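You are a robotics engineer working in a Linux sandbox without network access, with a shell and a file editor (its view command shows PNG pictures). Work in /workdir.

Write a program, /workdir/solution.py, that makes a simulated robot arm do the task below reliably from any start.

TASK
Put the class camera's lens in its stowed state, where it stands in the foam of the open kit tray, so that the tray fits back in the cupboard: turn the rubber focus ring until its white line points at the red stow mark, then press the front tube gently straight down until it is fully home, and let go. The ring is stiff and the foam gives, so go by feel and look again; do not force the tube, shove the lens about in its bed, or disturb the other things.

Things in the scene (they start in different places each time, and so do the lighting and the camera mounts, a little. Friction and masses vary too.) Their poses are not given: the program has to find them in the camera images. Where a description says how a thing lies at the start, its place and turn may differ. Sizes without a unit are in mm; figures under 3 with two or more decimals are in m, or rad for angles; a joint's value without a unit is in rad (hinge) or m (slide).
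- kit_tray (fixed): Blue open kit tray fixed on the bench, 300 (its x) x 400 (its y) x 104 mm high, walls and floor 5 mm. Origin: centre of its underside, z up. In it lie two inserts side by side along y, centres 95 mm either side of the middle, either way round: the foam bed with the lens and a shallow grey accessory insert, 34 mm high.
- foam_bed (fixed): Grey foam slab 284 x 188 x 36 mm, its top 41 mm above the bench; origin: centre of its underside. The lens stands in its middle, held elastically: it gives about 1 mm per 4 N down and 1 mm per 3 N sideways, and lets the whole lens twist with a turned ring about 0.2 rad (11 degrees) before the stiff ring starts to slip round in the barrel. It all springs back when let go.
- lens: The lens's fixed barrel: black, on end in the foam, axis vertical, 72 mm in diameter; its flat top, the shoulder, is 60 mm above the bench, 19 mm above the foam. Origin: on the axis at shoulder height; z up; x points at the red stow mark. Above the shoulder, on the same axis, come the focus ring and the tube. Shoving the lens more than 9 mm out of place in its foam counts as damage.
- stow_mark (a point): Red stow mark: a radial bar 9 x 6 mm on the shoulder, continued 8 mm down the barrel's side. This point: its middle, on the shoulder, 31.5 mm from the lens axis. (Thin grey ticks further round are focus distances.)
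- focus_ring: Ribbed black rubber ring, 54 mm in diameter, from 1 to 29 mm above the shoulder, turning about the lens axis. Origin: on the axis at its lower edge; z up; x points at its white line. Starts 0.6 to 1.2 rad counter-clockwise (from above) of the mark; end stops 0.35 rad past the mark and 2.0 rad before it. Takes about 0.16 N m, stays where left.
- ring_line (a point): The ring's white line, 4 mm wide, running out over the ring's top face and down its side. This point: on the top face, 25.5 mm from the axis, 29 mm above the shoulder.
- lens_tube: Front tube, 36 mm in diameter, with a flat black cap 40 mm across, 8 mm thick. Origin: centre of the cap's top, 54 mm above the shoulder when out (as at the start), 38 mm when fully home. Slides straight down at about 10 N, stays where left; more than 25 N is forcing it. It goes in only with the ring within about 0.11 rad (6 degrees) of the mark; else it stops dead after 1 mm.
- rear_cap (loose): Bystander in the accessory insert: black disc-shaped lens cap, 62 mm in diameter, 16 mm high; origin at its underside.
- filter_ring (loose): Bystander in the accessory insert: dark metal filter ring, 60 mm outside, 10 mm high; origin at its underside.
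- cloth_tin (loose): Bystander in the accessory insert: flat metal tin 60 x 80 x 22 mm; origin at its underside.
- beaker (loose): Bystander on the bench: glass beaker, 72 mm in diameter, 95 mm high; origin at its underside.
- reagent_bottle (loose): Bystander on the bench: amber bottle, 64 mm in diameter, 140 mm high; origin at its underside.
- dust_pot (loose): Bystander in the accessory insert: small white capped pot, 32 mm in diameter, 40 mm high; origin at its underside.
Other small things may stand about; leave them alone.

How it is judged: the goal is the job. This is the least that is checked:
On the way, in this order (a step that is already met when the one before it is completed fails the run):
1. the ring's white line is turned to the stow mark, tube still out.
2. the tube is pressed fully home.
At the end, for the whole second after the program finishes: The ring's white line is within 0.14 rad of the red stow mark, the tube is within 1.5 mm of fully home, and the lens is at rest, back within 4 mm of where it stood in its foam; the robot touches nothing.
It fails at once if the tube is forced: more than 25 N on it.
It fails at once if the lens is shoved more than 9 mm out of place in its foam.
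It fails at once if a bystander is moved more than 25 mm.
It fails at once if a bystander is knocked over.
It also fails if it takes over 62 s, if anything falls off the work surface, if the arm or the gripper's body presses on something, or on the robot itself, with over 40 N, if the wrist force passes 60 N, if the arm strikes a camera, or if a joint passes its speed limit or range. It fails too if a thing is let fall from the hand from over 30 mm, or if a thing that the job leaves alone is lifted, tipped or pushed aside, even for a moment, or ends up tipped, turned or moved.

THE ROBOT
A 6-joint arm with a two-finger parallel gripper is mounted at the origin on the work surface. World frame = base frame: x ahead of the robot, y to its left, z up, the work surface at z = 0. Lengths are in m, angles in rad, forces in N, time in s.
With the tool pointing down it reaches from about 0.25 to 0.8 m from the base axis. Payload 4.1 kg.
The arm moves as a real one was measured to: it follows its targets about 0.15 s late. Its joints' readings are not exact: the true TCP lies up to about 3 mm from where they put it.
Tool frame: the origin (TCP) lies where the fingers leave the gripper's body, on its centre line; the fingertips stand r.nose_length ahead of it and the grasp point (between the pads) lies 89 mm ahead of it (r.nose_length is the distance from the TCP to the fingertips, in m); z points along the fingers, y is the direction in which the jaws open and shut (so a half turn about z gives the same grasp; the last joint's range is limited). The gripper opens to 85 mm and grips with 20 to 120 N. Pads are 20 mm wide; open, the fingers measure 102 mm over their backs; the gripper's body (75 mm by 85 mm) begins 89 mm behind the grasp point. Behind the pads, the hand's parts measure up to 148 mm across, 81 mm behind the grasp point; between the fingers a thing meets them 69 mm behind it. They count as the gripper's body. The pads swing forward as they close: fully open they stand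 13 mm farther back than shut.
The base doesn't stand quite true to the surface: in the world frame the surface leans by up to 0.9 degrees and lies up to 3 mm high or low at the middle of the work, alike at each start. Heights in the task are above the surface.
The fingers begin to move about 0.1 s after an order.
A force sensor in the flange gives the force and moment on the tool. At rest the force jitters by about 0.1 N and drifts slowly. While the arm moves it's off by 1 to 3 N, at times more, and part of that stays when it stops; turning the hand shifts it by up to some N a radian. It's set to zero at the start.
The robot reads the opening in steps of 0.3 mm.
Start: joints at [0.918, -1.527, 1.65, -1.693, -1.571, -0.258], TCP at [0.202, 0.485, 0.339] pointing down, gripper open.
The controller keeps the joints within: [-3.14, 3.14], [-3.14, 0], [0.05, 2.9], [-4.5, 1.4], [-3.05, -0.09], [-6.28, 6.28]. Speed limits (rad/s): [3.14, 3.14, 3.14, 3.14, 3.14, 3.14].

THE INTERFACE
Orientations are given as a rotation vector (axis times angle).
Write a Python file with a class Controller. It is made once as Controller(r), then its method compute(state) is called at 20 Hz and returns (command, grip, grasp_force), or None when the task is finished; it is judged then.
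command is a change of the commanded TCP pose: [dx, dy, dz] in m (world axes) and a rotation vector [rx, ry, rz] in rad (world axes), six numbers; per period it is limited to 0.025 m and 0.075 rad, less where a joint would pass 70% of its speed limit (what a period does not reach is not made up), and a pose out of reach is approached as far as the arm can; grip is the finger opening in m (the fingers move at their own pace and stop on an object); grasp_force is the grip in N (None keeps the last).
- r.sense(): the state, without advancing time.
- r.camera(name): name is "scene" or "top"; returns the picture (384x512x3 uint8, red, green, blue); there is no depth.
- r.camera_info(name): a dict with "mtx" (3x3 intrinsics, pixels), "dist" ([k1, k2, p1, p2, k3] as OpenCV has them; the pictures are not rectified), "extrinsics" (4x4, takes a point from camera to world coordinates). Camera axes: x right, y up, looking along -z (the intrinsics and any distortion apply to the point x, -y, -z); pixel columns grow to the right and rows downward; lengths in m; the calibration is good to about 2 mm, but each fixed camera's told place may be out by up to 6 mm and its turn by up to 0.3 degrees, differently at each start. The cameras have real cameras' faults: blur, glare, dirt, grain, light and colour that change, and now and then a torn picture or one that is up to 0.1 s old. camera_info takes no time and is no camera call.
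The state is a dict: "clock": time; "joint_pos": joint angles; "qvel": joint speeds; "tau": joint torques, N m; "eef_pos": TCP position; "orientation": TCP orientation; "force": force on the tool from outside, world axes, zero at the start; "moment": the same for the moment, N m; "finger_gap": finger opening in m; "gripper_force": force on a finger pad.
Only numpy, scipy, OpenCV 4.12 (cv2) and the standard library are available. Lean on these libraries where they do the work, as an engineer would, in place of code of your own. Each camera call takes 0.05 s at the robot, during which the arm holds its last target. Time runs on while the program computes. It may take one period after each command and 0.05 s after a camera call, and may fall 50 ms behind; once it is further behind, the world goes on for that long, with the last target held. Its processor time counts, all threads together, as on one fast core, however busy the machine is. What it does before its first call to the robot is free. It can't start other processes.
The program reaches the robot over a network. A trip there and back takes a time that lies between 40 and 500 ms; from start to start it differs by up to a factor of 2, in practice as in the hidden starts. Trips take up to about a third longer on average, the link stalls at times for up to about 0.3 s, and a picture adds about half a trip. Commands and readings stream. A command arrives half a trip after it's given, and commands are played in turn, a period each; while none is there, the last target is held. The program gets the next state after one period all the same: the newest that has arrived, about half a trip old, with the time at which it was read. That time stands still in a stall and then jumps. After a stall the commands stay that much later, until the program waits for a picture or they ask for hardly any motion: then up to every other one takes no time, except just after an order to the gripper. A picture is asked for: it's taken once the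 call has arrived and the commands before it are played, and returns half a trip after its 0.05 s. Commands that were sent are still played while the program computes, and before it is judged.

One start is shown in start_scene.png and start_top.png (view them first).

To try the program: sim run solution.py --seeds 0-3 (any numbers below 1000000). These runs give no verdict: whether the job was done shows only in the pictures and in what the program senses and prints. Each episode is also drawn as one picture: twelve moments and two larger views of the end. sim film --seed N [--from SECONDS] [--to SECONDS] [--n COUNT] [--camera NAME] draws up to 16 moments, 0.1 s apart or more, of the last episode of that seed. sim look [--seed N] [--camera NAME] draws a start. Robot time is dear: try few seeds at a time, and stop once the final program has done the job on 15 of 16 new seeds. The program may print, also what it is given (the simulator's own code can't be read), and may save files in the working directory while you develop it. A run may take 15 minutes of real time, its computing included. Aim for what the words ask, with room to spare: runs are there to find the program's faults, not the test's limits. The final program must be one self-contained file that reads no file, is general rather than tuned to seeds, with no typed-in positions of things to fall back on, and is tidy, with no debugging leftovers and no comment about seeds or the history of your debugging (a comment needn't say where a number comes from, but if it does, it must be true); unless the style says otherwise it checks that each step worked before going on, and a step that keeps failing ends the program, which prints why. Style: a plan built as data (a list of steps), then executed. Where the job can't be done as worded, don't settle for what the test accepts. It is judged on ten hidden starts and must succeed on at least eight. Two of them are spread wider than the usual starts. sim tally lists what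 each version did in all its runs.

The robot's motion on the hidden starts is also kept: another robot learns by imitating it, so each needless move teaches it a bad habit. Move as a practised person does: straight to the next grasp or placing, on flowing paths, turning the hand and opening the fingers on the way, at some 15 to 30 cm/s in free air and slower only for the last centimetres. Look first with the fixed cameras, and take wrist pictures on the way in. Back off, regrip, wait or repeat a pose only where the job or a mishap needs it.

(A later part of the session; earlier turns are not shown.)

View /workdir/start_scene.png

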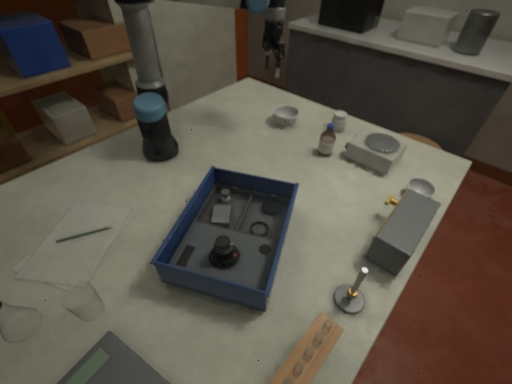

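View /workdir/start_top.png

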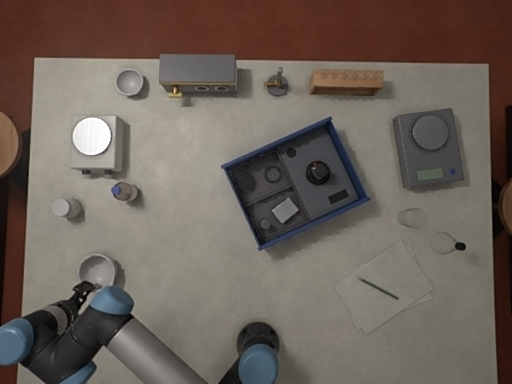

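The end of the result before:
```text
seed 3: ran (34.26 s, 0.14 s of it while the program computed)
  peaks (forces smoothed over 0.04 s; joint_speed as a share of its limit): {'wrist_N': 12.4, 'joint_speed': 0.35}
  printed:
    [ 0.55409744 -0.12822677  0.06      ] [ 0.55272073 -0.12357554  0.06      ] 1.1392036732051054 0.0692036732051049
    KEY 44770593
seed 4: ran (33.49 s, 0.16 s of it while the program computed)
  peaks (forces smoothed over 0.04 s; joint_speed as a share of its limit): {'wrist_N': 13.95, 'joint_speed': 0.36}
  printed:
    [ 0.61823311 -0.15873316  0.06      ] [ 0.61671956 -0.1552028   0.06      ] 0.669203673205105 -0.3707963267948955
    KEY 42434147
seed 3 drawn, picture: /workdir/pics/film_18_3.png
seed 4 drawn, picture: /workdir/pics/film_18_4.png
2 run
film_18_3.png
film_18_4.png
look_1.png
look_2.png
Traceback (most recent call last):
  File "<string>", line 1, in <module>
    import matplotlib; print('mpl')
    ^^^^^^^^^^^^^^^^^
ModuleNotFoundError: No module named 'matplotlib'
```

View /workdir/pics/film_18_3.png

```bash
cd /workdir/dev; cat > pl.py <<'E'
import pickle,sys,numpy as np
d=pickle.load(open(f'/workdir/data/{sys.argv[1]}.pkl','rb'));step=int(sys.argv[2]);phs=sys.argv[3:]
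print('ph t | x y z yaw | F | M | gap gf | cmd-meas xyz yaw grip')
for i,l in enumerate(d['log']):
    if i%step==0 and (not phs or l[0] in phs):
        v=np.array(l[1:],float)
        print('%-6s %5.2f | %.1f %.1f %.1f %.3f | %5.1f %5.1f %5.1f | %6.3f %6.3f %6.3f | %.1f %.0f | %.1f %.1f %.1f %.3f %.0f'%(l[0][:6],v[0],*v[1:4]*1e3,v[4],*v[5:11],v[11]*1e3,v[12],*(v[13:16]-v[1:4])*1e3,v[16]-v[4],v[17]*1e3))
E
python3 pl.py x3 2
```

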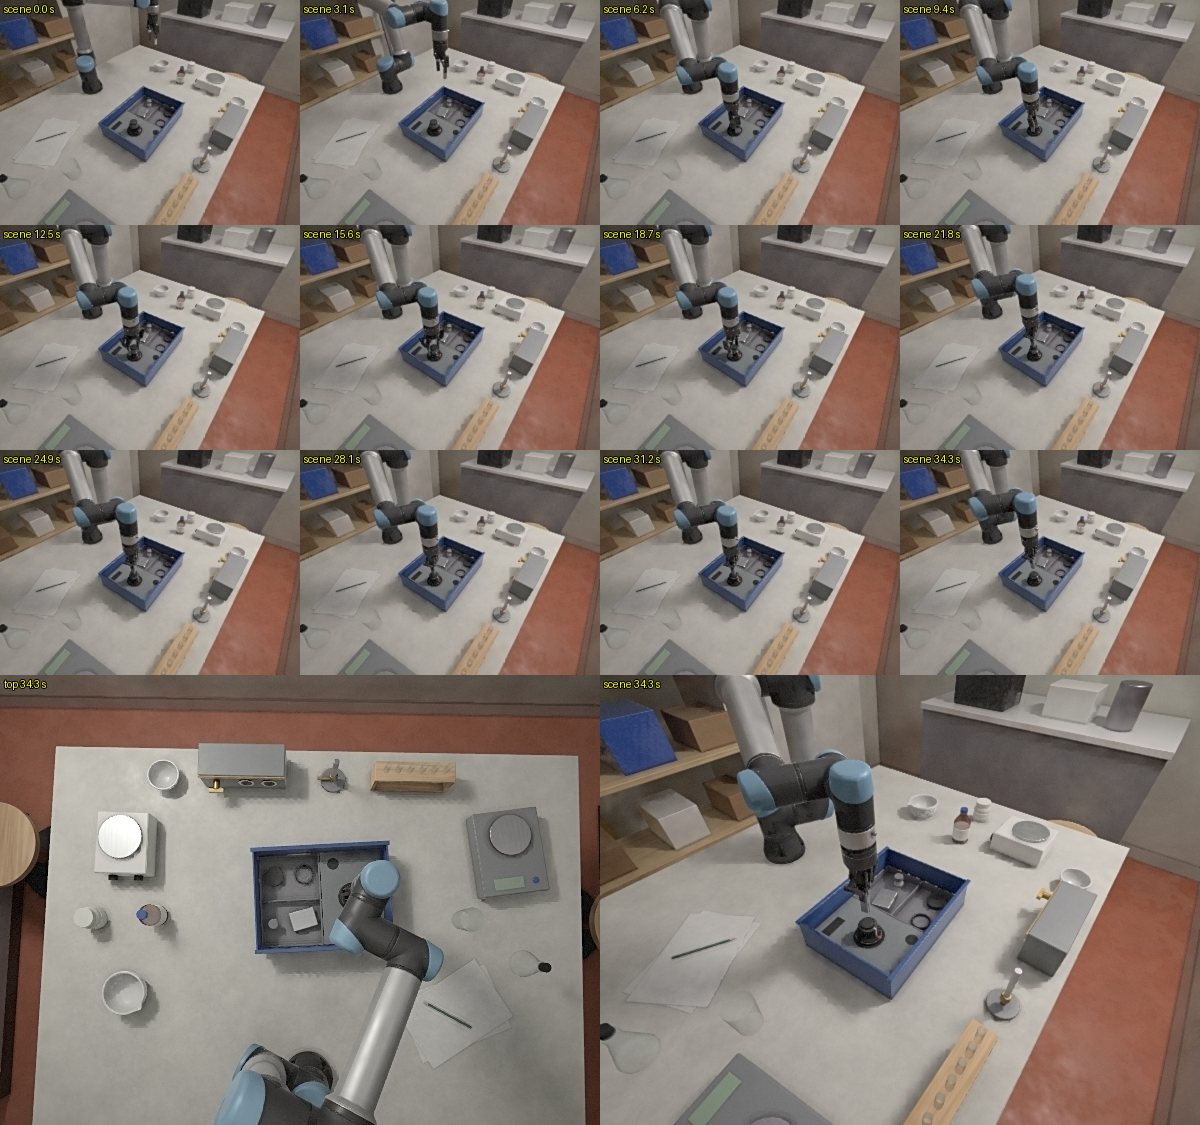

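```text
ph t | x y z yaw | F | M | gap gf | cmd-meas xyz yaw grip
go      0.00 | 201.9 484.6 338.9 1.176 |   0.0   0.0   0.0 | -0.005  0.001  0.004 | 85.5 0 | 0.0 -0.0 0.0 -0.000 85
go      1.26 | 201.9 484.6 338.9 1.176 |   0.2   0.2  -0.3 |  0.002 -0.000  0.000 | 85.5 0 | 0.5 -0.8 0.0 -0.000 85
go      1.35 | 201.9 484.6 338.9 1.176 |  -0.1   0.2  -0.2 | -0.001  0.006  0.005 | 85.5 0 | 2.2 -3.8 -0.0 -0.000 85
go      1.45 | 202.0 484.6 338.9 1.176 |  -0.1  -0.0   0.1 |  0.006 -0.002 -0.001 | 84.9 0 | 5.6 -9.8 0.0 -0.001 85
go      1.53 | 202.1 484.3 338.8 1.176 |  -0.0  -0.2   0.0 |  0.022  0.009  0.002 | 84.9 0 | 11.1 -19.3 0.0 -0.001 85
go      1.64 | 202.9 482.8 338.8 1.176 |  -0.8   0.4  -0.6 |  0.035  0.039  0.010 | 84.9 0 | 18.4 -31.9 0.0 -0.002 85
go      1.75 | 205.3 478.7 338.8 1.176 |  -0.1  -0.2   0.3 |  0.047  0.035 -0.000 | 84.9 0 | 26.7 -46.3 0.0 -0.003 85
go      1.86 | 209.9 470.8 338.8 1.176 |  -0.4  -0.3  -0.4 |  0.060  0.049 -0.001 | 84.9 0 | 35.4 -61.5 0.0 -0.004 85
go      1.95 | 215.9 460.7 338.9 1.175 |  -0.0  -1.0  -0.2 |  0.066  0.046  0.005 | 84.9 0 | 45.1 -78.5 -0.0 -0.005 85
go      2.04 | 223.9 446.9 338.9 1.174 |  -1.5   0.1  -0.3 |  0.063  0.046 -0.001 | 84.9 0 | 54.9 -95.9 -0.0 -0.006 85
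go      2.16 | 237.3 424.1 339.0 1.173 |  -1.2   0.5  -0.5 |  0.065  0.039  0.001 | 84.9 0 | 61.4 -107.6 -0.1 -0.007 85
go      2.25 | 250.2 402.0 339.0 1.171 |   0.1   0.6  -0.3 |  0.052  0.053  0.000 | 84.9 0 | 69.9 -122.7 -0.1 -0.008 85
go      2.36 | 268.0 371.5 339.0 1.170 |   0.1   0.9  -1.1 |  0.045  0.044  0.002 | 84.9 0 | 74.6 -131.4 -0.2 -0.008 85
go      2.46 | 286.7 339.6 339.1 1.168 |  -1.2   0.2   1.0 |  0.043  0.035  0.000 | 84.9 0 | 79.2 -139.9 -0.2 -0.009 85
go      2.56 | 307.2 304.5 339.1 1.165 |  -1.1   0.6  -0.0 |  0.044  0.030 -0.003 | 84.9 0 | 82.3 -145.7 -0.3 -0.009 85
go      2.65 | 327.1 270.3 339.0 1.163 |   0.8   0.9  -2.3 |  0.020  0.037  0.003 | 84.9 0 | 85.6 -151.9 -0.5 -0.009 85
go      2.74 | 347.9 234.5 339.0 1.161 |   0.5   0.6  -0.2 |  0.012  0.020 -0.003 | 84.9 0 | 87.4 -155.4 -1.6 -0.010 85
go      2.85 | 373.1 191.1 338.9 1.158 |   0.9  -0.2  -0.5 |  0.008  0.011  0.001 | 84.9 0 | 83.6 -149.2 -3.7 -0.009 85
go      2.94 | 394.4 154.1 338.8 1.156 |  -0.8  -0.6  -1.6 | -0.008  0.004  0.000 | 84.9 0 | 82.1 -146.6 -7.2 -0.009 85
go      3.02 | 413.6 120.8 338.5 1.154 |  -0.5  -1.0   0.0 | -0.021 -0.011  0.003 | 84.9 0 | 80.9 -144.4 -11.7 -0.008 85
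go      3.14 | 439.5 75.5 337.1 1.151 |  -1.1   0.3  -0.2 | -0.041 -0.021  0.007 | 84.9 0 | 70.7 -126.3 -16.5 -0.007 85
go      3.26 | 463.7 32.9 334.1 1.148 |   0.8  -0.2  -0.3 | -0.050 -0.029  0.001 | 84.9 0 | 59.7 -106.8 -20.8 -0.006 85
go      3.33 | 476.5 10.2 331.6 1.147 |   0.4  -1.0   0.2 | -0.061 -0.027  0.014 | 84.9 0 | 57.5 -102.7 -26.6 -0.006 85
go      3.45 | 498.2 -28.2 325.3 1.145 |  -0.8  -0.2  -0.5 | -0.077 -0.037 -0.003 | 84.9 0 | 44.0 -78.3 -29.2 -0.004 85
go      3.55 | 513.1 -54.5 318.9 1.143 |  -0.9   1.0   0.2 | -0.082 -0.029  0.007 | 84.9 0 | 34.7 -61.8 -32.0 -0.003 85
go      3.66 | 526.5 -78.3 310.7 1.142 |   0.3  -0.8  -0.3 | -0.073 -0.034  0.005 | 84.9 0 | 24.8 -44.1 -33.0 -0.002 85
go      3.76 | 536.2 -95.6 302.2 1.141 |   0.2  -0.5  -0.2 | -0.076 -0.039  0.006 | 84.9 0 | 16.8 -29.7 -33.4 -0.001 85
go      3.85 | 543.0 -107.6 294.0 1.140 |  -0.5  -1.0  -0.4 | -0.079 -0.035  0.001 | 84.9 0 | 10.5 -18.5 -33.4 -0.001 85
go      3.93 | 547.4 -115.4 286.3 1.140 |   0.6  -0.3   0.3 | -0.075 -0.032 -0.005 | 84.9 0 | 6.0 -10.8 -33.0 -0.000 85
go      4.05 | 551.2 -122.2 275.6 1.139 |  -0.5  -0.8   0.1 | -0.055 -0.009  0.003 | 84.9 0 | 2.3 -4.0 -28.5 0.000 85
go      4.14 | 552.7 -124.7 267.7 1.139 |   0.5  -0.5  -0.9 | -0.039 -0.026  0.003 | 84.9 0 | 0.8 -1.4 -25.5 0.000 85
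go      4.24 | 553.3 -125.8 259.7 1.139 |   0.5  -0.2  -0.7 | -0.014 -0.005  0.007 | 84.9 0 | 0.2 -0.3 -21.1 0.000 85
go      4.35 | 553.4 -126.1 252.1 1.139 |  -0.6  -0.8  -0.7 | -0.014  0.004 -0.005 | 84.9 0 | 0.0 -0.0 -15.6 0.000 85
go      4.44 | 553.5 -126.1 246.7 1.139 |  -0.3  -0.2  -0.0 |  0.001  0.006 -0.004 | 84.9 0 | -0.0 -0.0 -11.4 0.000 85
go      4.56 | 553.5 -126.1 241.4 1.139 |  -0.2   0.0  -0.8 | -0.004  0.011  0.003 | 84.9 0 | 0.0 0.0 -6.4 -0.000 85
go      4.62 | 553.5 -126.2 239.2 1.139 |  -0.4   0.5  -0.1 |  0.004  0.000 -0.003 | 84.9 0 | -0.0 0.0 -4.3 0.000 85
go      4.76 | 553.5 -126.1 236.4 1.139 |  -0.4   0.4  -0.8 | -0.004  0.004  0.011 | 84.9 0 | 0.0 0.0 -3.0 0.000 85
go      4.86 | 553.5 -126.2 235.5 1.139 |  -0.2   0.2   0.0 | -0.000  0.009  0.003 | 84.9 0 | 0.0 0.0 -6.7 0.000 85
go      4.96 | 553.5 -126.2 235.0 1.139 |  -0.4  -0.2  -0.2 | -0.000  0.002  0.007 | 84.9 0 | 0.0 0.0 -14.2 0.000 85
go      5.05 | 553.5 -126.1 234.4 1.139 |   0.1  -0.2  -0.3 |  0.000 -0.000 -0.007 | 84.9 0 | -0.1 0.0 -23.8 -0.000 85
go      5.16 | 553.5 -126.1 231.4 1.139 |   0.0  -0.6  -0.3 | -0.006  0.005  0.010 | 84.9 0 | -0.1 0.0 -32.0 -0.000 85
go      5.24 | 553.6 -126.2 226.8 1.139 |   0.3  -0.5   0.7 | -0.003 -0.004  0.001 | 84.9 0 | -0.1 0.1 -37.7 0.000 85
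go      5.36 | 553.6 -126.2 217.1 1.139 |   0.4  -0.2   0.3 | -0.009  0.011  0.001 | 84.9 0 | -0.1 0.0 -35.9 -0.000 85
go      5.45 | 553.6 -126.2 207.7 1.139 |   0.6  -0.5   0.5 | -0.015  0.004 -0.007 | 84.9 0 | -0.1 0.1 -31.1 -0.000 85
go      5.55 | 553.6 -126.2 197.1 1.139 |   0.7  -0.7  -0.9 | -0.004 -0.003 -0.005 | 84.9 0 | -0.1 0.1 -22.0 0.000 85
go      5.65 | 553.5 -126.2 187.8 1.139 |   0.5   0.1  -0.2 |  0.003 -0.003 -0.009 | 84.9 0 | -0.0 0.0 -12.8 0.000 85
go      5.74 | 553.5 -126.2 181.3 1.139 |  -0.2   0.2  -0.1 | -0.010 -0.001  0.003 | 84.9 0 | 0.0 0.0 -6.3 0.000 85
go      5.86 | 553.5 -126.1 176.9 1.139 |  -0.2  -0.5  -0.9 | -0.009  0.003  0.002 | 84.9 0 | -0.0 0.0 -1.9 0.000 85
go      5.96 | 553.5 -126.1 175.4 1.139 |  -0.1  -0.4  -0.6 | -0.011 -0.000  0.004 | 84.9 0 | 0.0 -0.0 -0.4 0.000 85
go      6.03 | 553.5 -126.1 175.2 1.139 |  -0.2  -0.1  -0.3 | -0.000  0.003 -0.000 | 84.9 0 | 0.0 -0.0 -0.2 -0.000 85
go      6.16 | 553.5 -126.1 175.0 1.139 |   0.2  -0.0  -0.5 |  0.001 -0.002  0.002 | 84.9 0 | -0.0 0.0 -0.0 0.000 85
close   6.26 | 553.5 -126.2 175.0 1.139 |   0.3   0.1  -0.3 | -0.003  0.002  0.002 | 84.9 0 | -0.0 0.0 -0.0 0.000 75
close   6.36 | 553.5 -126.1 175.0 1.139 |   0.0  -0.0  -0.3 | -0.006  0.006  0.006 | 84.9 0 | -0.0 -0.0 0.0 -0.000 73
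close   6.46 | 553.5 -126.1 175.0 1.139 |   0.1   0.3  -0.4 | -0.004  0.000  0.005 | 84.9 0 | -0.0 -0.0 -0.0 -0.000 70
close   6.55 | 553.5 -126.1 175.0 1.139 |  -0.0   0.0  -0.7 | -0.003  0.002 -0.002 | 83.6 0 | -0.0 0.0 -0.0 -0.000 68
close   6.64 | 553.5 -126.2 175.0 1.139 |  -0.3   0.1  -0.3 | -0.010 -0.001  0.001 | 73.5 0 | 0.0 0.0 0.0 0.000 65
close   6.74 | 553.5 -126.1 175.0 1.139 |   0.0   0.1  -0.2 | -0.003 -0.006 -0.005 | 71.0 0 | -0.0 0.0 0.0 0.000 63
close   6.86 | 553.5 -126.2 175.0 1.139 |  -0.1   0.4  -0.2 | -0.004 -0.007  0.002 | 68.0 0 | -0.0 0.0 -0.0 -0.000 60
close   6.94 | 553.5 -126.1 175.0 1.139 |  -0.3   0.2  -0.3 | -0.008  0.004  0.006 | 66.1 0 | -0.0 0.0 -0.0 -0.000 58
close   7.04 | 553.5 -126.2 175.0 1.139 |  -0.2  -0.1  -0.3 | -0.002 -0.003  0.008 | 63.5 0 | -0.0 0.0 -0.0 0.000 56
close   7.15 | 553.5 -126.2 175.0 1.139 |   0.0   0.2  -0.3 | -0.009  0.010 -0.004 | 60.9 0 | -0.0 0.0 -0.0 0.000 53
close   7.26 | 553.5 -126.2 175.0 1.139 |   0.0   0.0  -0.5 | -0.006  0.004  0.004 | 58.3 0 | -0.0 0.0 0.0 -0.000 40
close   7.32 | 553.5 -126.1 175.0 1.139 |  -0.3   0.3  -0.4 |  0.001  0.011  0.001 | 57.0 0 | -0.0 0.0 0.0 -0.000 40
close   7.45 | 553.4 -126.1 175.0 1.139 |  -1.6   0.8   0.8 |  0.114  0.326  0.011 | 53.8 3 | -0.2 0.1 -0.0 -0.000 40
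close   7.56 | 553.4 -126.1 175.1 1.139 |  -2.2   1.0   2.2 |  0.272  0.618  0.006 | 52.5 19 | -0.4 0.1 -0.1 -0.000 40
close   7.63 | 553.5 -126.1 175.1 1.139 |  -1.8   1.0   3.3 |  0.300  0.693  0.001 | 50.9 42 | -0.5 0.2 -0.1 -0.000 40
close   7.76 | 553.4 -126.1 175.2 1.139 |  -2.1   0.9   3.5 |  0.278  0.649 -0.006 | 50.9 42 | -0.5 0.2 -0.2 0.000 40
close   7.86 | 553.3 -126.0 175.2 1.139 |  -1.9   0.8   3.4 |  0.241  0.539  0.003 | 50.9 42 | -0.5 0.1 -0.2 -0.000 40
close   7.96 | 553.1 -126.0 175.2 1.139 |  -1.3   0.3   3.1 |  0.209  0.440 -0.003 | 50.9 42 | -0.3 0.1 -0.2 -0.000 40
turn    8.03 | 553.0 -126.0 175.2 1.139 |  -1.2   0.7   3.7 |  0.200  0.396 -0.002 | 50.9 42 | -0.3 0.1 -0.2 -0.006 40
turn    8.14 | 553.0 -126.0 175.2 1.139 |  -1.0   0.5   3.4 |  0.179  0.338  0.006 | 50.9 42 | -0.2 0.1 -0.2 -0.025 40
turn    8.25 | 552.9 -125.9 175.2 1.139 |  -0.7   0.5   2.8 |  0.165  0.288  0.001 | 50.9 42 | -0.1 0.1 -0.2 -0.054 40
turn    8.35 | 552.9 -125.9 175.2 1.136 |  -0.5   0.1   2.9 |  0.153  0.264  0.002 | 50.9 42 | -0.1 0.0 -0.2 -0.091 40
turn    8.45 | 552.9 -125.9 175.2 1.125 |  -1.0   0.1   2.9 |  0.151  0.271  0.029 | 50.9 42 | -0.1 0.0 -0.2 -0.129 40
turn    8.56 | 552.8 -125.9 175.2 1.102 |  -0.2   0.4   2.5 |  0.162  0.271  0.035 | 50.9 42 | -0.1 -0.0 -0.2 -0.161 40
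turn    8.66 | 552.8 -125.9 175.2 1.069 |  -0.8   0.7   3.1 |  0.174  0.270  0.064 | 50.9 42 | -0.1 0.1 -0.2 -0.191 40
turn    8.75 | 552.8 -125.9 175.3 1.031 |  -1.0   0.5   2.9 |  0.198  0.290  0.094 | 50.9 42 | -0.1 0.1 -0.3 -0.221 40
turn    8.86 | 552.8 -125.9 175.3 0.977 |  -0.8  -0.0   2.6 |  0.202  0.306  0.139 | 50.9 42 | -0.1 0.0 -0.3 -0.240 40
turn    8.95 | 552.8 -125.8 175.2 0.925 |  -0.6   0.2   3.4 |  0.229  0.313  0.168 | 50.9 42 | -0.1 0.0 -0.2 -0.263 40
turn    9.03 | 552.8 -125.9 175.2 0.877 |  -0.4   0.5   2.9 |  0.244  0.321  0.170 | 50.9 42 | -0.1 0.0 -0.2 -0.294 40
turn    9.15 | 552.8 -125.8 175.2 0.792 |  -0.8  -0.3   3.1 |  0.291  0.345  0.169 | 50.9 42 | -0.1 0.0 -0.2 -0.288 40
turn    9.24 | 552.7 -125.8 175.2 0.725 |  -1.2   0.1   3.3 |  0.320  0.347  0.172 | 50.9 42 | -0.2 0.0 -0.2 -0.300 40
turn    9.36 | 552.8 -125.8 175.2 0.637 |  -1.4   0.2   3.6 |  0.378  0.389  0.177 | 50.9 42 | -0.3 -0.0 -0.2 -0.290 40
turn    9.46 | 552.7 -125.8 175.2 0.559 |  -1.3  -0.0   3.5 |  0.422  0.392  0.180 | 50.9 42 | -0.3 0.0 -0.2 -0.288 40
turn    9.56 | 552.7 -125.7 175.1 0.480 |  -0.7  -0.8   4.0 |  0.474  0.359  0.159 | 50.9 42 | -0.2 -0.1 -0.1 -0.281 40
turn    9.66 | 552.6 -125.7 175.2 0.401 |  -0.9   0.3   3.6 |  0.518  0.316  0.173 | 50.9 42 | -0.2 -0.0 -0.2 -0.271 40
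turn    9.76 | 552.6 -125.7 175.2 0.324 |  -0.7   0.4   4.0 |  0.563  0.297  0.161 | 50.9 42 | -0.2 -0.0 -0.2 -0.257 40
turn    9.86 | 552.5 -125.7 175.2 0.250 |  -1.2   0.1   3.2 |  0.618  0.291  0.170 | 50.9 42 | -0.2 0.0 -0.2 -0.238 40
turn    9.95 | 552.6 -125.6 175.2 0.185 |  -0.4   0.2   3.8 |  0.677  0.258  0.174 | 50.9 42 | -0.2 -0.0 -0.2 -0.221 40
turn   10.04 | 552.5 -125.6 175.2 0.123 |  -0.9   1.2   2.9 |  0.709  0.235  0.169 | 50.9 42 | -0.2 0.0 -0.2 -0.200 40
turn   10.14 | 552.5 -125.5 175.2 0.062 |  -1.3   0.5   3.4 |  0.736  0.207  0.166 | 50.9 42 | -0.2 0.1 -0.2 -0.168 40
turn   10.26 | 552.5 -125.5 175.2 -0.001 |  -0.5  -0.6   3.5 |  0.780  0.170  0.159 | 50.9 42 | -0.2 0.0 -0.2 -0.123 40
turn   10.33 | 552.5 -125.4 175.2 -0.036 |  -0.9   0.1   3.2 |  0.804  0.152  0.162 | 50.9 42 | -0.1 -0.0 -0.2 -0.095 40
hold   10.44 | 552.4 -125.4 175.2 -0.077 |  -1.7   0.1   2.8 |  0.801  0.119  0.168 | 50.9 42 | -0.1 -0.1 -0.2 -0.054 40
hold   10.54 | 552.5 -125.3 175.2 -0.105 |  -0.3   0.7   3.9 |  0.803  0.083  0.154 | 50.9 42 | -0.1 -0.1 -0.2 -0.026 40
hold   11.29 | 552.4 -125.3 175.2 -0.131 |  -0.5   0.4   3.4 |  0.798  0.067  0.155 | 50.9 42 | -0.1 -0.2 -0.2 -0.000 40
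hold   11.39 | 552.4 -125.3 175.2 -0.131 |  -0.5  -0.1   3.3 |  0.801  0.064  0.154 | 50.9 42 | -0.1 -0.2 -0.2 -0.000 40
hold   11.48 | 552.4 -125.3 175.2 -0.131 |  -0.7  -0.1   3.1 |  0.807  0.061  0.157 | 50.9 42 | -0.1 -0.1 -0.2 -0.000 40
hold   11.59 | 552.4 -125.3 175.2 -0.131 |  -0.6   0.0   2.9 |  0.802  0.069  0.154 | 50.9 42 | -0.1 -0.2 -0.2 -0.000 40
hold   11.69 | 552.4 -125.3 175.2 -0.130 |  -0.5   0.3   2.9 |  0.811  0.062  0.155 | 50.9 42 | -0.1 -0.2 -0.2 -0.000 40
hold   11.78 | 552.4 -125.3 175.2 -0.131 |  -0.8  -0.0   3.0 |  0.802  0.065  0.150 | 50.9 42 | -0.1 -0.1 -0.2 -0.000 40
stop   11.88 | 552.4 -125.3 175.2 -0.131 |  -0.5   0.1   3.2 |  0.806  0.073  0.157 | 50.9 42 | -0.1 -0.1 -0.2 -0.005 40
stop   11.98 | 552.5 -125.3 175.2 -0.130 |  -0.0   0.4   2.9 |  0.810  0.064  0.157 | 50.9 42 | -0.1 -0.0 -0.2 -0.019 40
stop   12.08 | 552.5 -125.3 175.2 -0.131 |  -0.5   0.2   3.0 |  0.798  0.072  0.160 | 50.9 42 | -0.1 0.0 -0.2 -0.041 40
stop   12.18 | 552.5 -125.2 175.2 -0.134 |  -0.7  -0.0   3.3 |  0.764  0.069  0.151 | 50.9 42 | -0.1 -0.0 -0.2 -0.066 40
stop   12.28 | 552.5 -125.2 175.2 -0.144 |  -0.4  -0.1   3.3 |  0.745  0.054  0.157 | 50.9 42 | -0.1 -0.1 -0.2 -0.090 40
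stop   12.39 | 552.5 -125.1 175.2 -0.162 |  -0.5   0.2   3.5 |  0.748  0.056  0.163 | 50.9 42 | -0.1 -0.1 -0.2 -0.111 40
stop   12.48 | 552.5 -125.1 175.2 -0.185 |  -0.6   0.2   2.8 |  0.756  0.042  0.157 | 50.9 42 | -0.1 -0.0 -0.2 -0.131 40
stop   12.59 | 552.5 -125.1 175.2 -0.214 |  -0.6   0.4   2.2 |  0.766  0.024  0.167 | 50.9 42 | -0.1 -0.0 -0.2 -0.146 40
stop   12.66 | 552.5 -125.1 175.3 -0.236 |  -0.7  -0.3   3.0 |  0.765  0.021  0.157 | 50.9 42 | -0.1 -0.0 -0.3 -0.169 40
stop   12.79 | 552.5 -125.0 175.2 -0.288 |  -0.7   0.1   3.9 |  0.778 -0.002  0.164 | 50.9 42 | -0.1 -0.0 -0.2 -0.164 40
stop   12.89 | 552.5 -125.0 175.3 -0.330 |  -0.2  -0.3   2.3 |  0.780 -0.033  0.162 | 50.9 42 | -0.1 -0.1 -0.3 -0.166 40
stop   12.99 | 552.5 -124.9 175.2 -0.374 |  -0.6   0.2   2.8 |  0.801 -0.063  0.156 | 50.9 42 | -0.1 -0.1 -0.2 -0.164 40
stop   13.09 | 552.6 -124.9 175.3 -0.420 |  -0.7   0.1   3.2 |  0.812 -0.092  0.160 | 50.9 42 | -0.1 -0.0 -0.3 -0.157 40
stop   13.19 | 552.5 -124.9 175.3 -0.465 |  -0.4  -0.4   2.7 |  0.819 -0.138  0.170 | 50.9 42 | -0.1 -0.0 -0.3 -0.147 40
stop   13.29 | 552.5 -124.9 175.2 -0.508 |  -1.2  -0.5   2.6 |  0.815 -0.166  0.212 | 50.9 42 | -0.2 -0.1 -0.2 -0.132 40
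stop   13.39 | 552.6 -124.8 175.3 -0.549 |  -0.6  -0.4   2.5 |  0.811 -0.188  0.245 | 50.9 42 | -0.2 -0.1 -0.3 -0.113 40
stop   13.47 | 552.6 -124.8 175.3 -0.577 |  -0.2  -0.3   3.1 |  0.803 -0.211  0.255 | 50.9 42 | -0.2 -0.1 -0.3 -0.099 40
stop   13.56 | 552.6 -124.8 175.3 -0.608 |  -0.8  -0.2   1.9 |  0.815 -0.250  0.287 | 50.9 42 | -0.2 -0.1 -0.3 -0.073 40
hold2  13.68 | 552.6 -124.8 175.3 -0.641 |  -0.5  -0.4   2.8 |  0.806 -0.300  0.305 | 50.9 42 | -0.2 -0.1 -0.3 -0.040 40
hold2  13.79 | 552.6 -124.7 175.3 -0.664 |  -0.9  -0.6   3.7 |  0.790 -0.290  0.321 | 50.9 42 | -0.2 -0.1 -0.3 -0.017 40
hold2  13.88 | 552.6 -124.7 175.3 -0.673 |  -0.7  -0.7   2.5 |  0.777 -0.317  0.328 | 50.9 42 | -0.2 -0.1 -0.3 -0.008 40
hold2  13.96 | 552.6 -124.7 175.3 -0.678 |  -0.5  -0.2   3.1 |  0.772 -0.315  0.329 | 50.9 42 | -0.2 -0.1 -0.3 -0.003 40
hold2  14.07 | 552.7 -124.7 175.3 -0.680 |  -0.9  -0.2   2.7 |  0.770 -0.311  0.335 | 50.9 42 | -0.2 -0.2 -0.3 -0.001 40
back   14.17 | 552.6 -124.7 175.3 -0.680 |  -0.7  -0.1   2.8 |  0.762 -0.311  0.333 | 50.9 42 | -0.2 -0.1 -0.3 0.006 40
back   14.27 | 552.6 -124.7 175.3 -0.680 |  -1.0   0.1   2.9 |  0.769 -0.303  0.329 | 50.9 42 | -0.2 -0.0 -0.3 0.024 40
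< truncated lines 128-167 >
... | 70.0 0 | -0.2 0.1 13.9 -0.000 0
up     19.56 | 552.4 -125.3 229.7 0.269 |   1.1  -0.8  -0.3 | -0.014  0.009 -0.008 | 70.0 0 | -0.2 0.1 5.3 0.000 0
up     19.67 | 552.3 -125.2 233.6 0.269 |   0.4  -0.8  -0.4 | -0.014 -0.004 -0.011 | 70.0 0 | -0.1 0.0 1.4 -0.000 0
up     19.77 | 552.3 -125.2 234.7 0.269 |   0.7  -1.0  -0.5 | -0.015  0.000 -0.008 | 59.0 0 | -0.1 0.0 0.3 -0.000 0
up     19.88 | 552.2 -125.2 235.0 0.269 |   1.0  -0.5  -0.6 | -0.008 -0.004 -0.007 | 42.8 0 | -0.0 -0.0 0.0 -0.000 0
up     19.96 | 552.2 -125.2 235.0 0.269 |   0.5  -1.0  -0.4 | -0.019 -0.005 -0.010 | 30.5 0 | -0.0 0.0 0.0 0.000 0
up     20.07 | 552.2 -125.2 235.0 0.269 |   0.4  -0.1  -0.5 | -0.014  0.000 -0.005 | 13.0 0 | -0.0 0.0 0.0 -0.000 0
up     20.17 | 552.2 -125.2 235.0 0.269 |   0.6  -0.5  -0.1 | -0.007 -0.002  0.002 | 0.6 0 | -0.0 -0.0 0.0 -0.000 0
up     20.26 | 552.2 -125.2 235.0 0.269 |   0.3  -0.7  -0.3 | -0.007 -0.005 -0.004 | 0.0 0 | -0.0 0.0 0.0 -0.000 0
up     20.37 | 552.2 -125.2 235.0 0.269 |   0.5  -0.9  -0.2 | -0.012 -0.007 -0.008 | 0.0 0 | -0.0 0.0 -0.0 -0.000 0
up     20.47 | 552.2 -125.2 235.0 0.269 |   0.5  -0.6  -0.6 | -0.005 -0.005 -0.010 | 0.0 0 | 0.0 -0.0 0.0 -0.000 0
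up     20.57 | 552.2 -125.2 235.0 0.269 |   0.4  -0.8  -0.4 | -0.003 -0.003  0.003 | 0.0 0 | -0.0 -0.0 0.0 -0.000 0
press  20.67 | 552.2 -125.2 235.0 0.269 |   0.3  -0.8  -0.4 | -0.003 -0.004 -0.012 | 0.0 0 | -0.0 0.0 -1.0 0.000 0
press  20.76 | 552.2 -125.2 235.0 0.269 |   0.5  -0.6  -0.5 | -0.003 -0.010 -0.000 | 0.0 0 | -0.0 0.0 -2.0 0.000 0
press  20.88 | 552.2 -125.2 235.0 0.269 |   0.7  -0.4  -0.1 | -0.009 -0.000 -0.009 | 0.0 0 | -0.0 -0.0 -3.0 -0.000 0
press  20.98 | 552.2 -125.3 234.5 0.269 |   0.5  -0.5  -0.4 | -0.007 -0.001 -0.006 | 0.0 0 | -0.0 0.1 -3.5 0.000 0
press  21.07 | 552.2 -125.2 233.7 0.269 |   0.4  -1.0  -0.9 | -0.017  0.002 -0.016 | 0.0 0 | -0.0 0.0 -3.7 0.000 0
press  21.17 | 552.2 -125.2 232.7 0.269 |   0.3  -1.1  -0.2 | -0.018  0.001 -0.010 | 0.0 0 | 0.0 0.0 -3.7 -0.000 0
press  21.27 | 552.2 -125.2 231.8 0.269 |  -0.0  -0.8  -0.9 | -0.013  0.002 -0.006 | 0.0 0 | -0.0 0.0 -3.8 -0.000 0
press  21.37 | 552.2 -125.2 230.8 0.269 |   0.5  -0.9  -0.4 | -0.025 -0.004 -0.015 | 0.0 0 | -0.0 0.0 -3.8 -0.000 0
press  21.46 | 552.2 -125.2 229.9 0.269 |   0.5  -1.2   0.1 | -0.009 -0.003 -0.009 | 0.0 0 | -0.0 0.0 -3.9 -0.000 0
press  21.57 | 552.3 -125.2 228.8 0.269 |   0.3  -1.3  -0.1 | -0.015 -0.005 -0.012 | 0.0 0 | -0.0 0.0 -3.8 0.000 0
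press  21.67 | 552.2 -125.2 227.8 0.269 |   0.2  -0.7  -0.2 | -0.020  0.004 -0.008 | 0.0 0 | -0.0 -0.0 -3.8 -0.000 0
press  21.77 | 552.2 -125.2 226.8 0.269 |   0.4  -1.0   0.3 | -0.007 -0.001 -0.004 | 0.0 0 | -0.0 -0.0 -3.8 -0.000 0
press  21.87 | 552.2 -125.2 225.8 0.269 |   0.4  -1.1  -0.2 | -0.013 -0.004 -0.008 | 0.0 0 | -0.0 0.0 -3.8 -0.000 0
press  21.98 | 552.2 -125.2 224.7 0.269 |   0.3  -0.9  -0.2 | -0.018 -0.008 -0.005 | 0.0 0 | -0.0 0.0 -3.7 0.000 0
press  22.07 | 552.2 -125.2 223.8 0.269 |   0.5  -0.6  -0.5 | -0.006 -0.005 -0.010 | 0.0 0 | -0.0 0.0 -3.8 0.000 0
press  22.17 | 552.2 -125.2 222.8 0.269 |   0.2  -1.4  -0.7 | -0.013 -0.001 -0.010 | 0.0 0 | -0.0 0.0 -3.8 0.000 0
press  22.26 | 552.3 -125.2 221.9 0.269 |   0.2  -0.8   0.1 | -0.022 -0.003 -0.005 | 0.0 0 | -0.0 0.0 -3.9 -0.000 0
press  22.37 | 552.3 -125.2 220.9 0.269 |   0.1  -0.6   2.3 |  0.007  0.047 -0.007 | -0.0 1 | -0.1 0.0 -3.4 -0.000 0
press  22.46 | 552.3 -125.3 220.2 0.269 |  -1.0   0.0   4.9 |  0.061  0.148  0.000 | -0.0 2 | -0.1 0.1 -2.8 -0.000 0
press  22.57 | 552.4 -125.3 219.3 0.269 |  -1.0  -0.4   8.1 |  0.118  0.258 -0.008 | -0.0 4 | -0.2 0.1 -2.0 0.000 0
press  22.68 | 552.5 -125.3 218.6 0.269 |  -1.5  -1.1   8.9 |  0.137  0.307 -0.007 | -0.0 5 | -0.3 0.1 -1.8 0.000 0
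press  22.77 | 552.5 -125.3 218.3 0.269 |  -0.9  -0.5   8.7 |  0.132  0.309 -0.011 | -0.0 5 | -0.2 0.2 -1.8 0.000 0
press  22.87 | 552.5 -125.3 218.2 0.269 |  -1.0  -0.3   8.6 |  0.147  0.315 -0.008 | -0.0 5 | -0.3 0.1 -1.9 -0.000 0
press  22.97 | 552.5 -125.3 217.9 0.269 |  -0.5  -0.6   9.1 |  0.142  0.310 -0.009 | -0.0 5 | -0.2 0.1 -1.7 0.000 0
press  23.07 | 552.5 -125.3 217.5 0.269 |  -0.6  -0.1   8.7 |  0.139  0.300 -0.006 | -0.0 5 | -0.2 0.1 -1.8 -0.000 0
press  23.17 | 552.5 -125.3 217.2 0.269 |  -0.6  -0.2   8.6 |  0.133  0.299 -0.003 | -0.0 5 | -0.3 0.1 -1.9 -0.000 0
press  23.27 | 552.5 -125.3 217.1 0.269 |  -0.5  -0.2   8.7 |  0.146  0.316 -0.006 | -0.0 5 | -0.3 0.2 -1.8 0.000 0
press  23.38 | 552.5 -125.3 216.7 0.269 |  -0.3  -0.7   8.9 |  0.133  0.300  0.001 | -0.0 5 | -0.3 0.1 -1.8 0.000 0
press  23.48 | 552.5 -125.3 216.4 0.269 |  -0.6  -0.2   8.7 |  0.133  0.312 -0.006 | -0.0 5 | -0.3 0.1 -1.8 -0.000 0
press  23.57 | 552.5 -125.3 216.3 0.269 |  -0.5  -0.2   8.7 |  0.132  0.308 -0.008 | -0.0 5 | -0.3 0.1 -1.8 0.000 0
press  23.68 | 552.5 -125.4 216.0 0.269 |  -0.9  -0.2   8.9 |  0.138  0.307 -0.011 | -0.0 5 | -0.3 0.2 -1.8 0.000 0
press  23.77 | 552.5 -125.3 215.6 0.269 |  -1.3  -0.6   8.7 |  0.130  0.303 -0.002 | -0.0 5 | -0.3 0.1 -1.8 -0.000 0
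press  23.87 | 552.5 -125.3 215.4 0.269 |  -0.8  -0.2   9.2 |  0.139  0.293 -0.008 | -0.0 5 | -0.3 0.2 -1.7 0.000 0
press  23.98 | 552.4 -125.3 215.1 0.269 |  -1.1  -0.4   9.2 |  0.128  0.307 -0.002 | -0.0 5 | -0.2 0.1 -1.7 -0.000 0
press  24.05 | 552.5 -125.3 214.9 0.269 |  -0.6  -0.3   9.3 |  0.133  0.306 -0.002 | -0.0 5 | -0.3 0.1 -1.7 0.000 0
press  24.16 | 552.5 -125.3 214.6 0.269 |  -0.9  -0.6   8.5 |  0.130  0.297 -0.010 | -0.0 5 | -0.3 0.1 -1.9 0.000 0
press  24.25 | 552.4 -125.3 214.4 0.269 |  -1.2  -0.2   8.9 |  0.139  0.299 -0.009 | -0.0 5 | -0.2 0.1 -1.8 -0.000 0
press  24.37 | 552.5 -125.3 214.1 0.269 |  -1.2  -0.0   9.1 |  0.138  0.291 -0.008 | -0.0 5 | -0.2 0.1 -1.7 -0.000 0
press  24.48 | 552.5 -125.3 213.8 0.269 |  -1.0  -0.4   8.7 |  0.136  0.295 -0.012 | -0.0 5 | -0.3 0.1 -1.8 -0.000 0
press  24.57 | 552.5 -125.3 213.5 0.269 |  -1.2  -0.3   9.0 |  0.123  0.294 -0.012 | -0.0 5 | -0.3 0.1 -1.8 -0.000 0
press  24.65 | 552.5 -125.3 213.3 0.269 |  -0.5  -0.3   8.9 |  0.130  0.292 -0.011 | -0.0 5 | -0.3 0.1 -1.8 0.000 0
press  24.77 | 552.5 -125.3 212.9 0.269 |  -0.7  -0.7   9.1 |  0.124  0.292 -0.008 | -0.0 5 | -0.3 0.1 -1.7 -0.000 0
press  24.88 | 552.5 -125.3 212.7 0.269 |  -0.9  -0.1   8.7 |  0.123  0.294 -0.010 | -0.0 5 | -0.2 0.1 -1.8 0.000 0
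press  24.98 | 552.5 -125.3 212.5 0.269 |  -0.6  -0.2   8.8 |  0.126  0.287 -0.008 | -0.0 5 | -0.3 0.1 -1.8 -0.000 0
press  25.07 | 552.5 -125.3 212.1 0.269 |  -0.7  -0.3   8.7 |  0.126  0.291 -0.002 | -0.0 5 | -0.2 0.1 -1.8 -0.000 0
press  25.18 | 552.5 -125.3 211.9 0.269 |  -1.3  -0.0   8.7 |  0.118  0.289 -0.007 | -0.0 5 | -0.3 0.1 -1.8 -0.000 0
press  25.24 | 552.5 -125.3 211.7 0.269 |  -0.8   0.2   8.7 |  0.132  0.287  0.001 | -0.0 5 | -0.3 0.1 -1.8 -0.000 0
press  25.34 | 552.5 -125.4 211.4 0.269 |  -1.1  -0.1   8.8 |  0.124  0.284 -0.008 | -0.0 5 | -0.3 0.2 -1.8 0.000 0
press  25.47 | 552.5 -125.3 211.1 0.269 |  -0.5  -0.1   8.9 |  0.120  0.283 -0.011 | -0.0 5 | -0.3 0.1 -1.8 0.000 0
press  25.57 | 552.5 -125.3 210.8 0.269 |  -1.2  -0.3   8.6 |  0.116  0.275  0.001 | -0.0 5 | -0.3 0.1 -1.9 -0.000 0
press  25.67 | 552.5 -125.3 210.6 0.269 |  -0.6  -0.6   8.9 |  0.123  0.284 -0.010 | -0.0 5 | -0.3 0.1 -1.8 -0.000 0
press  25.77 | 552.5 -125.3 210.3 0.269 |  -0.4  -0.4   9.1 |  0.118  0.276 -0.013 | -0.0 5 | -0.3 0.1 -1.7 -0.000 0
press  25.88 | 552.5 -125.3 209.9 0.269 |  -1.0  -0.4   9.0 |  0.112  0.273 -0.006 | -0.0 5 | -0.3 0.1 -1.8 0.000 0
press  25.98 | 552.5 -125.3 209.7 0.269 |  -0.6  -0.7   8.5 |  0.120  0.267 -0.010 | -0.0 5 | -0.3 0.1 -1.9 -0.000 0
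press  26.07 | 552.5 -125.4 209.5 0.269 |  -0.9  -0.6   8.6 |  0.115  0.266 -0.005 | -0.0 5 | -0.3 0.2 -1.9 -0.000 0
press  26.18 | 552.5 -125.3 209.2 0.269 |  -0.4  -0.1   8.8 |  0.114  0.265 -0.011 | -0.0 5 | -0.3 0.1 -1.8 0.000 0
press  26.27 | 552.5 -125.3 208.9 0.269 |  -0.7  -0.1   8.7 |  0.114  0.268 -0.004 | -0.0 5 | -0.3 0.1 -1.8 0.000 0
press  26.38 | 552.5 -125.3 208.6 0.269 |  -0.5  -0.6   8.9 |  0.119  0.268 -0.002 | -0.0 5 | -0.3 0.1 -1.8 0.000 0
press  26.48 | 552.5 -125.3 208.4 0.269 |  -0.9  -0.3   8.9 |  0.118  0.272 -0.015 | -0.0 5 | -0.3 0.1 -1.8 -0.000 0
press  26.56 | 552.5 -125.3 208.1 0.269 |  -0.9  -0.3   8.6 |  0.114  0.265 -0.011 | -0.0 5 | -0.3 0.1 -1.9 -0.000 0
press  26.68 | 552.5 -125.3 207.8 0.269 |  -0.6  -0.3   8.5 |  0.110  0.263 -0.006 | -0.0 5 | -0.3 0.1 -1.9 -0.000 0
press  26.77 | 552.5 -125.3 207.5 0.269 |  -0.6  -0.7   8.6 |  0.105  0.268  0.000 | -0.0 5 | -0.3 0.1 -1.8 0.000 0
press  26.88 | 552.5 -125.3 207.3 0.269 |  -0.7  -0.4   8.8 |  0.109  0.261 -0.015 | -0.0 5 | -0.3 0.1 -1.8 -0.000 0
press  26.96 | 552.5 -125.4 206.9 0.269 |  -0.5  -0.8   8.9 |  0.111  0.254 -0.006 | -0.0 5 | -0.3 0.2 -1.8 0.000 0
press  27.07 | 552.5 -125.3 206.7 0.269 |  -0.9  -0.8   8.9 |  0.101  0.253 -0.008 | -0.0 5 | -0.3 0.1 -1.8 -0.000 0
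press  27.18 | 552.5 -125.3 206.4 0.269 |  -0.2  -1.1   8.6 |  0.106  0.266 -0.006 | -0.0 5 | -0.3 0.2 -1.9 -0.000 0
press  27.27 | 552.5 -125.3 206.1 0.269 |  -1.1  -0.8   9.0 |  0.105  0.260 -0.014 | -0.0 5 | -0.3 0.1 -1.8 -0.000 0
press  27.38 | 552.5 -125.3 205.8 0.269 |  -0.8  -1.1   8.8 |  0.097  0.247 -0.009 | -0.0 5 | -0.3 0.1 -1.8 -0.000 0
press  27.44 | 552.5 -125.3 205.7 0.269 |  -0.8  -0.9   8.4 |  0.100  0.263 -0.000 | -0.0 5 | -0.3 0.1 -1.9 0.000 0
press  27.55 | 552.5 -125.3 205.4 0.269 |  -1.2  -0.4   8.2 |  0.101  0.253 -0.005 | -0.0 5 | -0.3 0.1 -2.0 -0.000 0
press  27.65 | 552.5 -125.3 205.1 0.269 |  -1.0  -1.3   8.3 |  0.093  0.253 -0.023 | -0.0 5 | -0.3 0.1 -1.9 -0.000 0
press  27.77 | 552.5 -125.3 204.7 0.269 |  -0.8  -1.1   8.6 |  0.095  0.265 -0.005 | -0.0 5 | -0.3 0.1 -1.9 -0.000 0
press  27.87 | 552.5 -125.3 204.4 0.269 |  -0.9  -1.4   8.7 |  0.086  0.243 -0.020 | -0.0 5 | -0.3 0.1 -1.8 -0.000 0
press  27.98 | 552.5 -125.4 204.1 0.269 |  -0.7  -1.5   8.5 |  0.104  0.228 -0.021 | -0.0 5 | -0.3 0.2 -1.9 0.000 0
press  28.07 | 552.5 -125.3 203.8 0.269 |  -0.9  -1.5   8.8 |  0.095  0.242 -0.015 | -0.0 5 | -0.3 0.2 -1.8 -0.000 0
press  28.18 | 552.5 -125.3 203.6 0.269 |  -0.8  -0.8   8.9 |  0.093  0.237 -0.009 | -0.0 5 | -0.3 0.1 -1.8 -0.000 0
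press  28.27 | 552.5 -125.3 203.3 0.269 |  -1.1  -1.2   9.1 |  0.099  0.237 -0.014 | -0.0 5 | -0.3 0.1 -1.7 0.000 0
press  28.38 | 552.5 -125.3 203.0 0.269 |  -0.7  -1.0   8.8 |  0.098  0.231 -0.006 | -0.0 5 | -0.3 0.1 -1.8 -0.000 0
press  28.47 | 552.5 -125.4 202.8 0.269 |  -0.7  -0.7   9.2 |  0.111  0.254 -0.008 | -0.0 5 | -0.3 0.2 -1.7 0.000 0
press  28.57 | 552.5 -125.3 202.6 0.269 |  -0.6  -0.5   9.8 |  0.122  0.285 -0.007 | -0.0 5 | -0.3 0.1 -1.6 -0.000 0
press  28.68 | 552.6 -125.4 202.4 0.269 |  -0.7  -0.6  10.9 |  0.140  0.321 -0.007 | -0.0 6 | -0.4 0.2 -1.3 -0.000 0
press  28.77 | 552.6 -125.4 202.2 0.269 |  -0.7  -0.5  11.4 |  0.146  0.331 -0.003 | -0.0 6 | -0.4 0.2 -1.2 0.000 0
press  28.88 | 552.6 -125.4 202.1 0.269 |  -0.9  -0.4  11.6 |  0.154  0.356 -0.012 | -0.0 6 | -0.4 0.2 -1.1 -0.000 0
press  28.98 | 552.6 -125.4 202.1 0.269 |  -1.1  -0.3  11.7 |  0.164  0.359  0.004 | -0.0 6 | -0.4 0.2 -1.1 0.000 0
press  29.07 | 552.6 -125.4 202.1 0.269 |  -0.9  -0.6  12.0 |  0.158  0.361 -0.009 | -0.0 6 | -0.4 0.2 -1.0 0.000 0
press  29.17 | 552.6 -125.4 202.1 0.269 |  -0.8  -0.3  11.7 |  0.152  0.368  0.002 | -0.0 6 | -0.4 0.2 -1.1 -0.000 0
press  29.27 | 552.6 -125.4 202.1 0.269 |  -1.0  -0.5  11.9 |  0.158  0.371 -0.000 | -0.0 6 | -0.4 0.2 -1.0 -0.000 0
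press  29.36 | 552.6 -125.4 202.1 0.269 |  -1.1  -0.4  12.0 |  0.157  0.365 -0.004 | -0.0 6 | -0.4 0.2 -1.0 -0.000 0
press  29.47 | 552.6 -125.4 202.0 0.269 |  -1.1  -0.5  11.9 |  0.158  0.359 -0.006 | -0.0 6 | -0.4 0.2 -1.0 -0.000 0
press  29.55 | 552.6 -125.4 202.0 0.269 |  -0.7  -0.5  11.6 |  0.162  0.358 -0.005 | -0.0 6 | -0.4 0.2 -1.1 0.000 0
press  29.64 | 552.6 -125.3 202.0 0.269 |  -1.0   0.0  11.6 |  0.163  0.358 -0.007 | -0.0 6 | -0.4 0.1 -1.1 -0.000 0
press  29.74 | 552.6 -125.4 202.1 0.269 |  -0.8  -0.3  11.8 |  0.158  0.354 -0.004 | -0.0 6 | -0.4 0.2 -1.1 -0.000 0
press  29.84 | 552.6 -125.4 202.0 0.269 |  -1.0  -0.2  12.1 |  0.170  0.363 -0.009 | -0.0 6 | -0.4 0.2 -1.0 -0.000 0
press  29.98 | 552.6 -125.4 202.1 0.269 |  -1.1  -0.1  12.2 |  0.167  0.363 -0.006 | -0.0 6 | -0.4 0.2 -1.0 -0.000 0
press  30.07 | 552.6 -125.4 202.0 0.269 |  -0.7  -0.3  12.1 |  0.162  0.353 -0.007 | -0.0 6 | -0.3 0.2 -1.0 -0.000 0
press  30.16 | 552.6 -125.4 202.1 0.269 |  -1.1  -0.4  12.1 |  0.161  0.351 -0.004 | -0.0 6 | -0.4 0.2 -1.0 -0.000 0
press  30.26 | 552.6 -125.4 202.1 0.269 |  -1.0  -0.3  12.1 |  0.159  0.349 -0.005 | -0.0 6 | -0.4 0.2 -1.0 0.000 0
press  30.36 | 552.6 -125.4 202.1 0.269 |  -0.8  -0.4  11.9 |  0.159  0.351 -0.007 | -0.0 6 | -0.4 0.2 -1.0 -0.000 0
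press  30.48 | 552.6 -125.4 202.1 0.269 |  -0.7  -0.6  11.7 |  0.156  0.354 -0.003 | -0.0 6 | -0.4 0.2 -1.1 -0.000 0
press  30.57 | 552.6 -125.4 202.1 0.269 |  -1.1  -0.4  11.9 |  0.157  0.350 -0.010 | -0.0 6 | -0.4 0.2 -1.0 -0.000 0
hold4  30.68 | 552.6 -125.4 202.1 0.269 |  -0.9  -0.2  11.9 |  0.164  0.350 -0.006 | -0.0 6 | -0.3 0.2 -1.0 -0.000 0
hold4  30.77 | 552.6 -125.4 202.1 0.269 |  -0.8  -0.6  12.0 |  0.160  0.357 -0.007 | -0.0 6 | -0.4 0.2 -1.0 -0.000 0
hold4  30.86 | 552.6 -125.4 202.1 0.269 |  -0.8  -0.3  11.9 |  0.155  0.358 -0.007 | -0.0 6 | -0.4 0.2 -1.0 0.000 0
leave  30.98 | 552.6 -125.4 202.1 0.269 |  -0.8  -0.2  12.1 |  0.161  0.356 -0.003 | -0.0 6 | -0.4 0.2 -0.6 0.000 0
leave  31.07 | 552.6 -125.3 202.1 0.269 |  -0.7  -0.4  11.8 |  0.158  0.353  0.001 | -0.0 6 | -0.4 0.1 1.9 -0.000 0
leave  31.18 | 552.6 -125.4 202.1 0.269 |  -1.0  -0.1  11.8 |  0.156  0.350 -0.004 | -0.0 6 | -0.3 0.2 7.1 0.000 0
leave  31.27 | 552.5 -125.4 202.3 0.269 |  -0.8  -0.4  10.8 |  0.147  0.332 -0.007 | -0.0 6 | -0.3 0.2 14.7 0.000 0
leave  31.34 | 552.5 -125.4 202.9 0.269 |  -0.4  -0.4   8.0 |  0.097  0.231 -0.012 | -0.0 4 | -0.3 0.2 23.2 0.000 0
leave  31.45 | 552.3 -125.2 205.4 0.269 |   0.9  -1.2  -0.9 | -0.007  0.004 -0.009 | 0.0 0 | -0.1 0.0 29.8 0.000 0
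leave  31.57 | 552.2 -125.2 212.2 0.269 |   0.6  -1.6  -0.3 | -0.018 -0.002 -0.017 | 0.0 0 | 0.0 -0.0 30.7 -0.000 0
leave  31.67 | 552.2 -125.2 219.4 0.269 |   0.6  -0.6  -0.5 | -0.007  0.002 -0.009 | 0.0 0 | -0.0 -0.0 28.8 -0.000 0
leave  31.76 | 552.2 -125.2 227.5 0.269 |   0.4  -2.2  -0.9 | -0.018 -0.002 -0.014 | 0.0 0 | -0.0 0.0 23.2 -0.000 0
leave  31.86 | 552.3 -125.3 236.1 0.269 |   0.8  -0.9  -1.2 | -0.013  0.001 -0.011 | 0.0 0 | -0.1 0.1 15.0 0.000 0
leave  31.98 | 552.3 -125.3 244.1 0.269 |   0.5  -0.8  -0.4 | -0.017  0.001 -0.007 | 0.0 0 | -0.1 0.1 7.0 -0.000 0
leave  32.08 | 552.3 -125.2 248.4 0.269 |   0.3  -0.8  -0.5 | -0.014  0.012 -0.003 | 0.0 0 | -0.1 0.0 2.7 -0.000 0
leave  32.17 | 552.3 -125.2 250.2 0.269 |   0.2  -1.2  -0.6 | -0.022  0.000 -0.019 | 0.0 0 | -0.0 0.0 0.9 -0.000 0
leave  32.27 | 552.2 -125.3 250.9 0.269 |   0.3  -1.1  -0.9 | -0.012  0.017 -0.006 | 0.0 0 | -0.0 0.1 0.2 0.000 0
```

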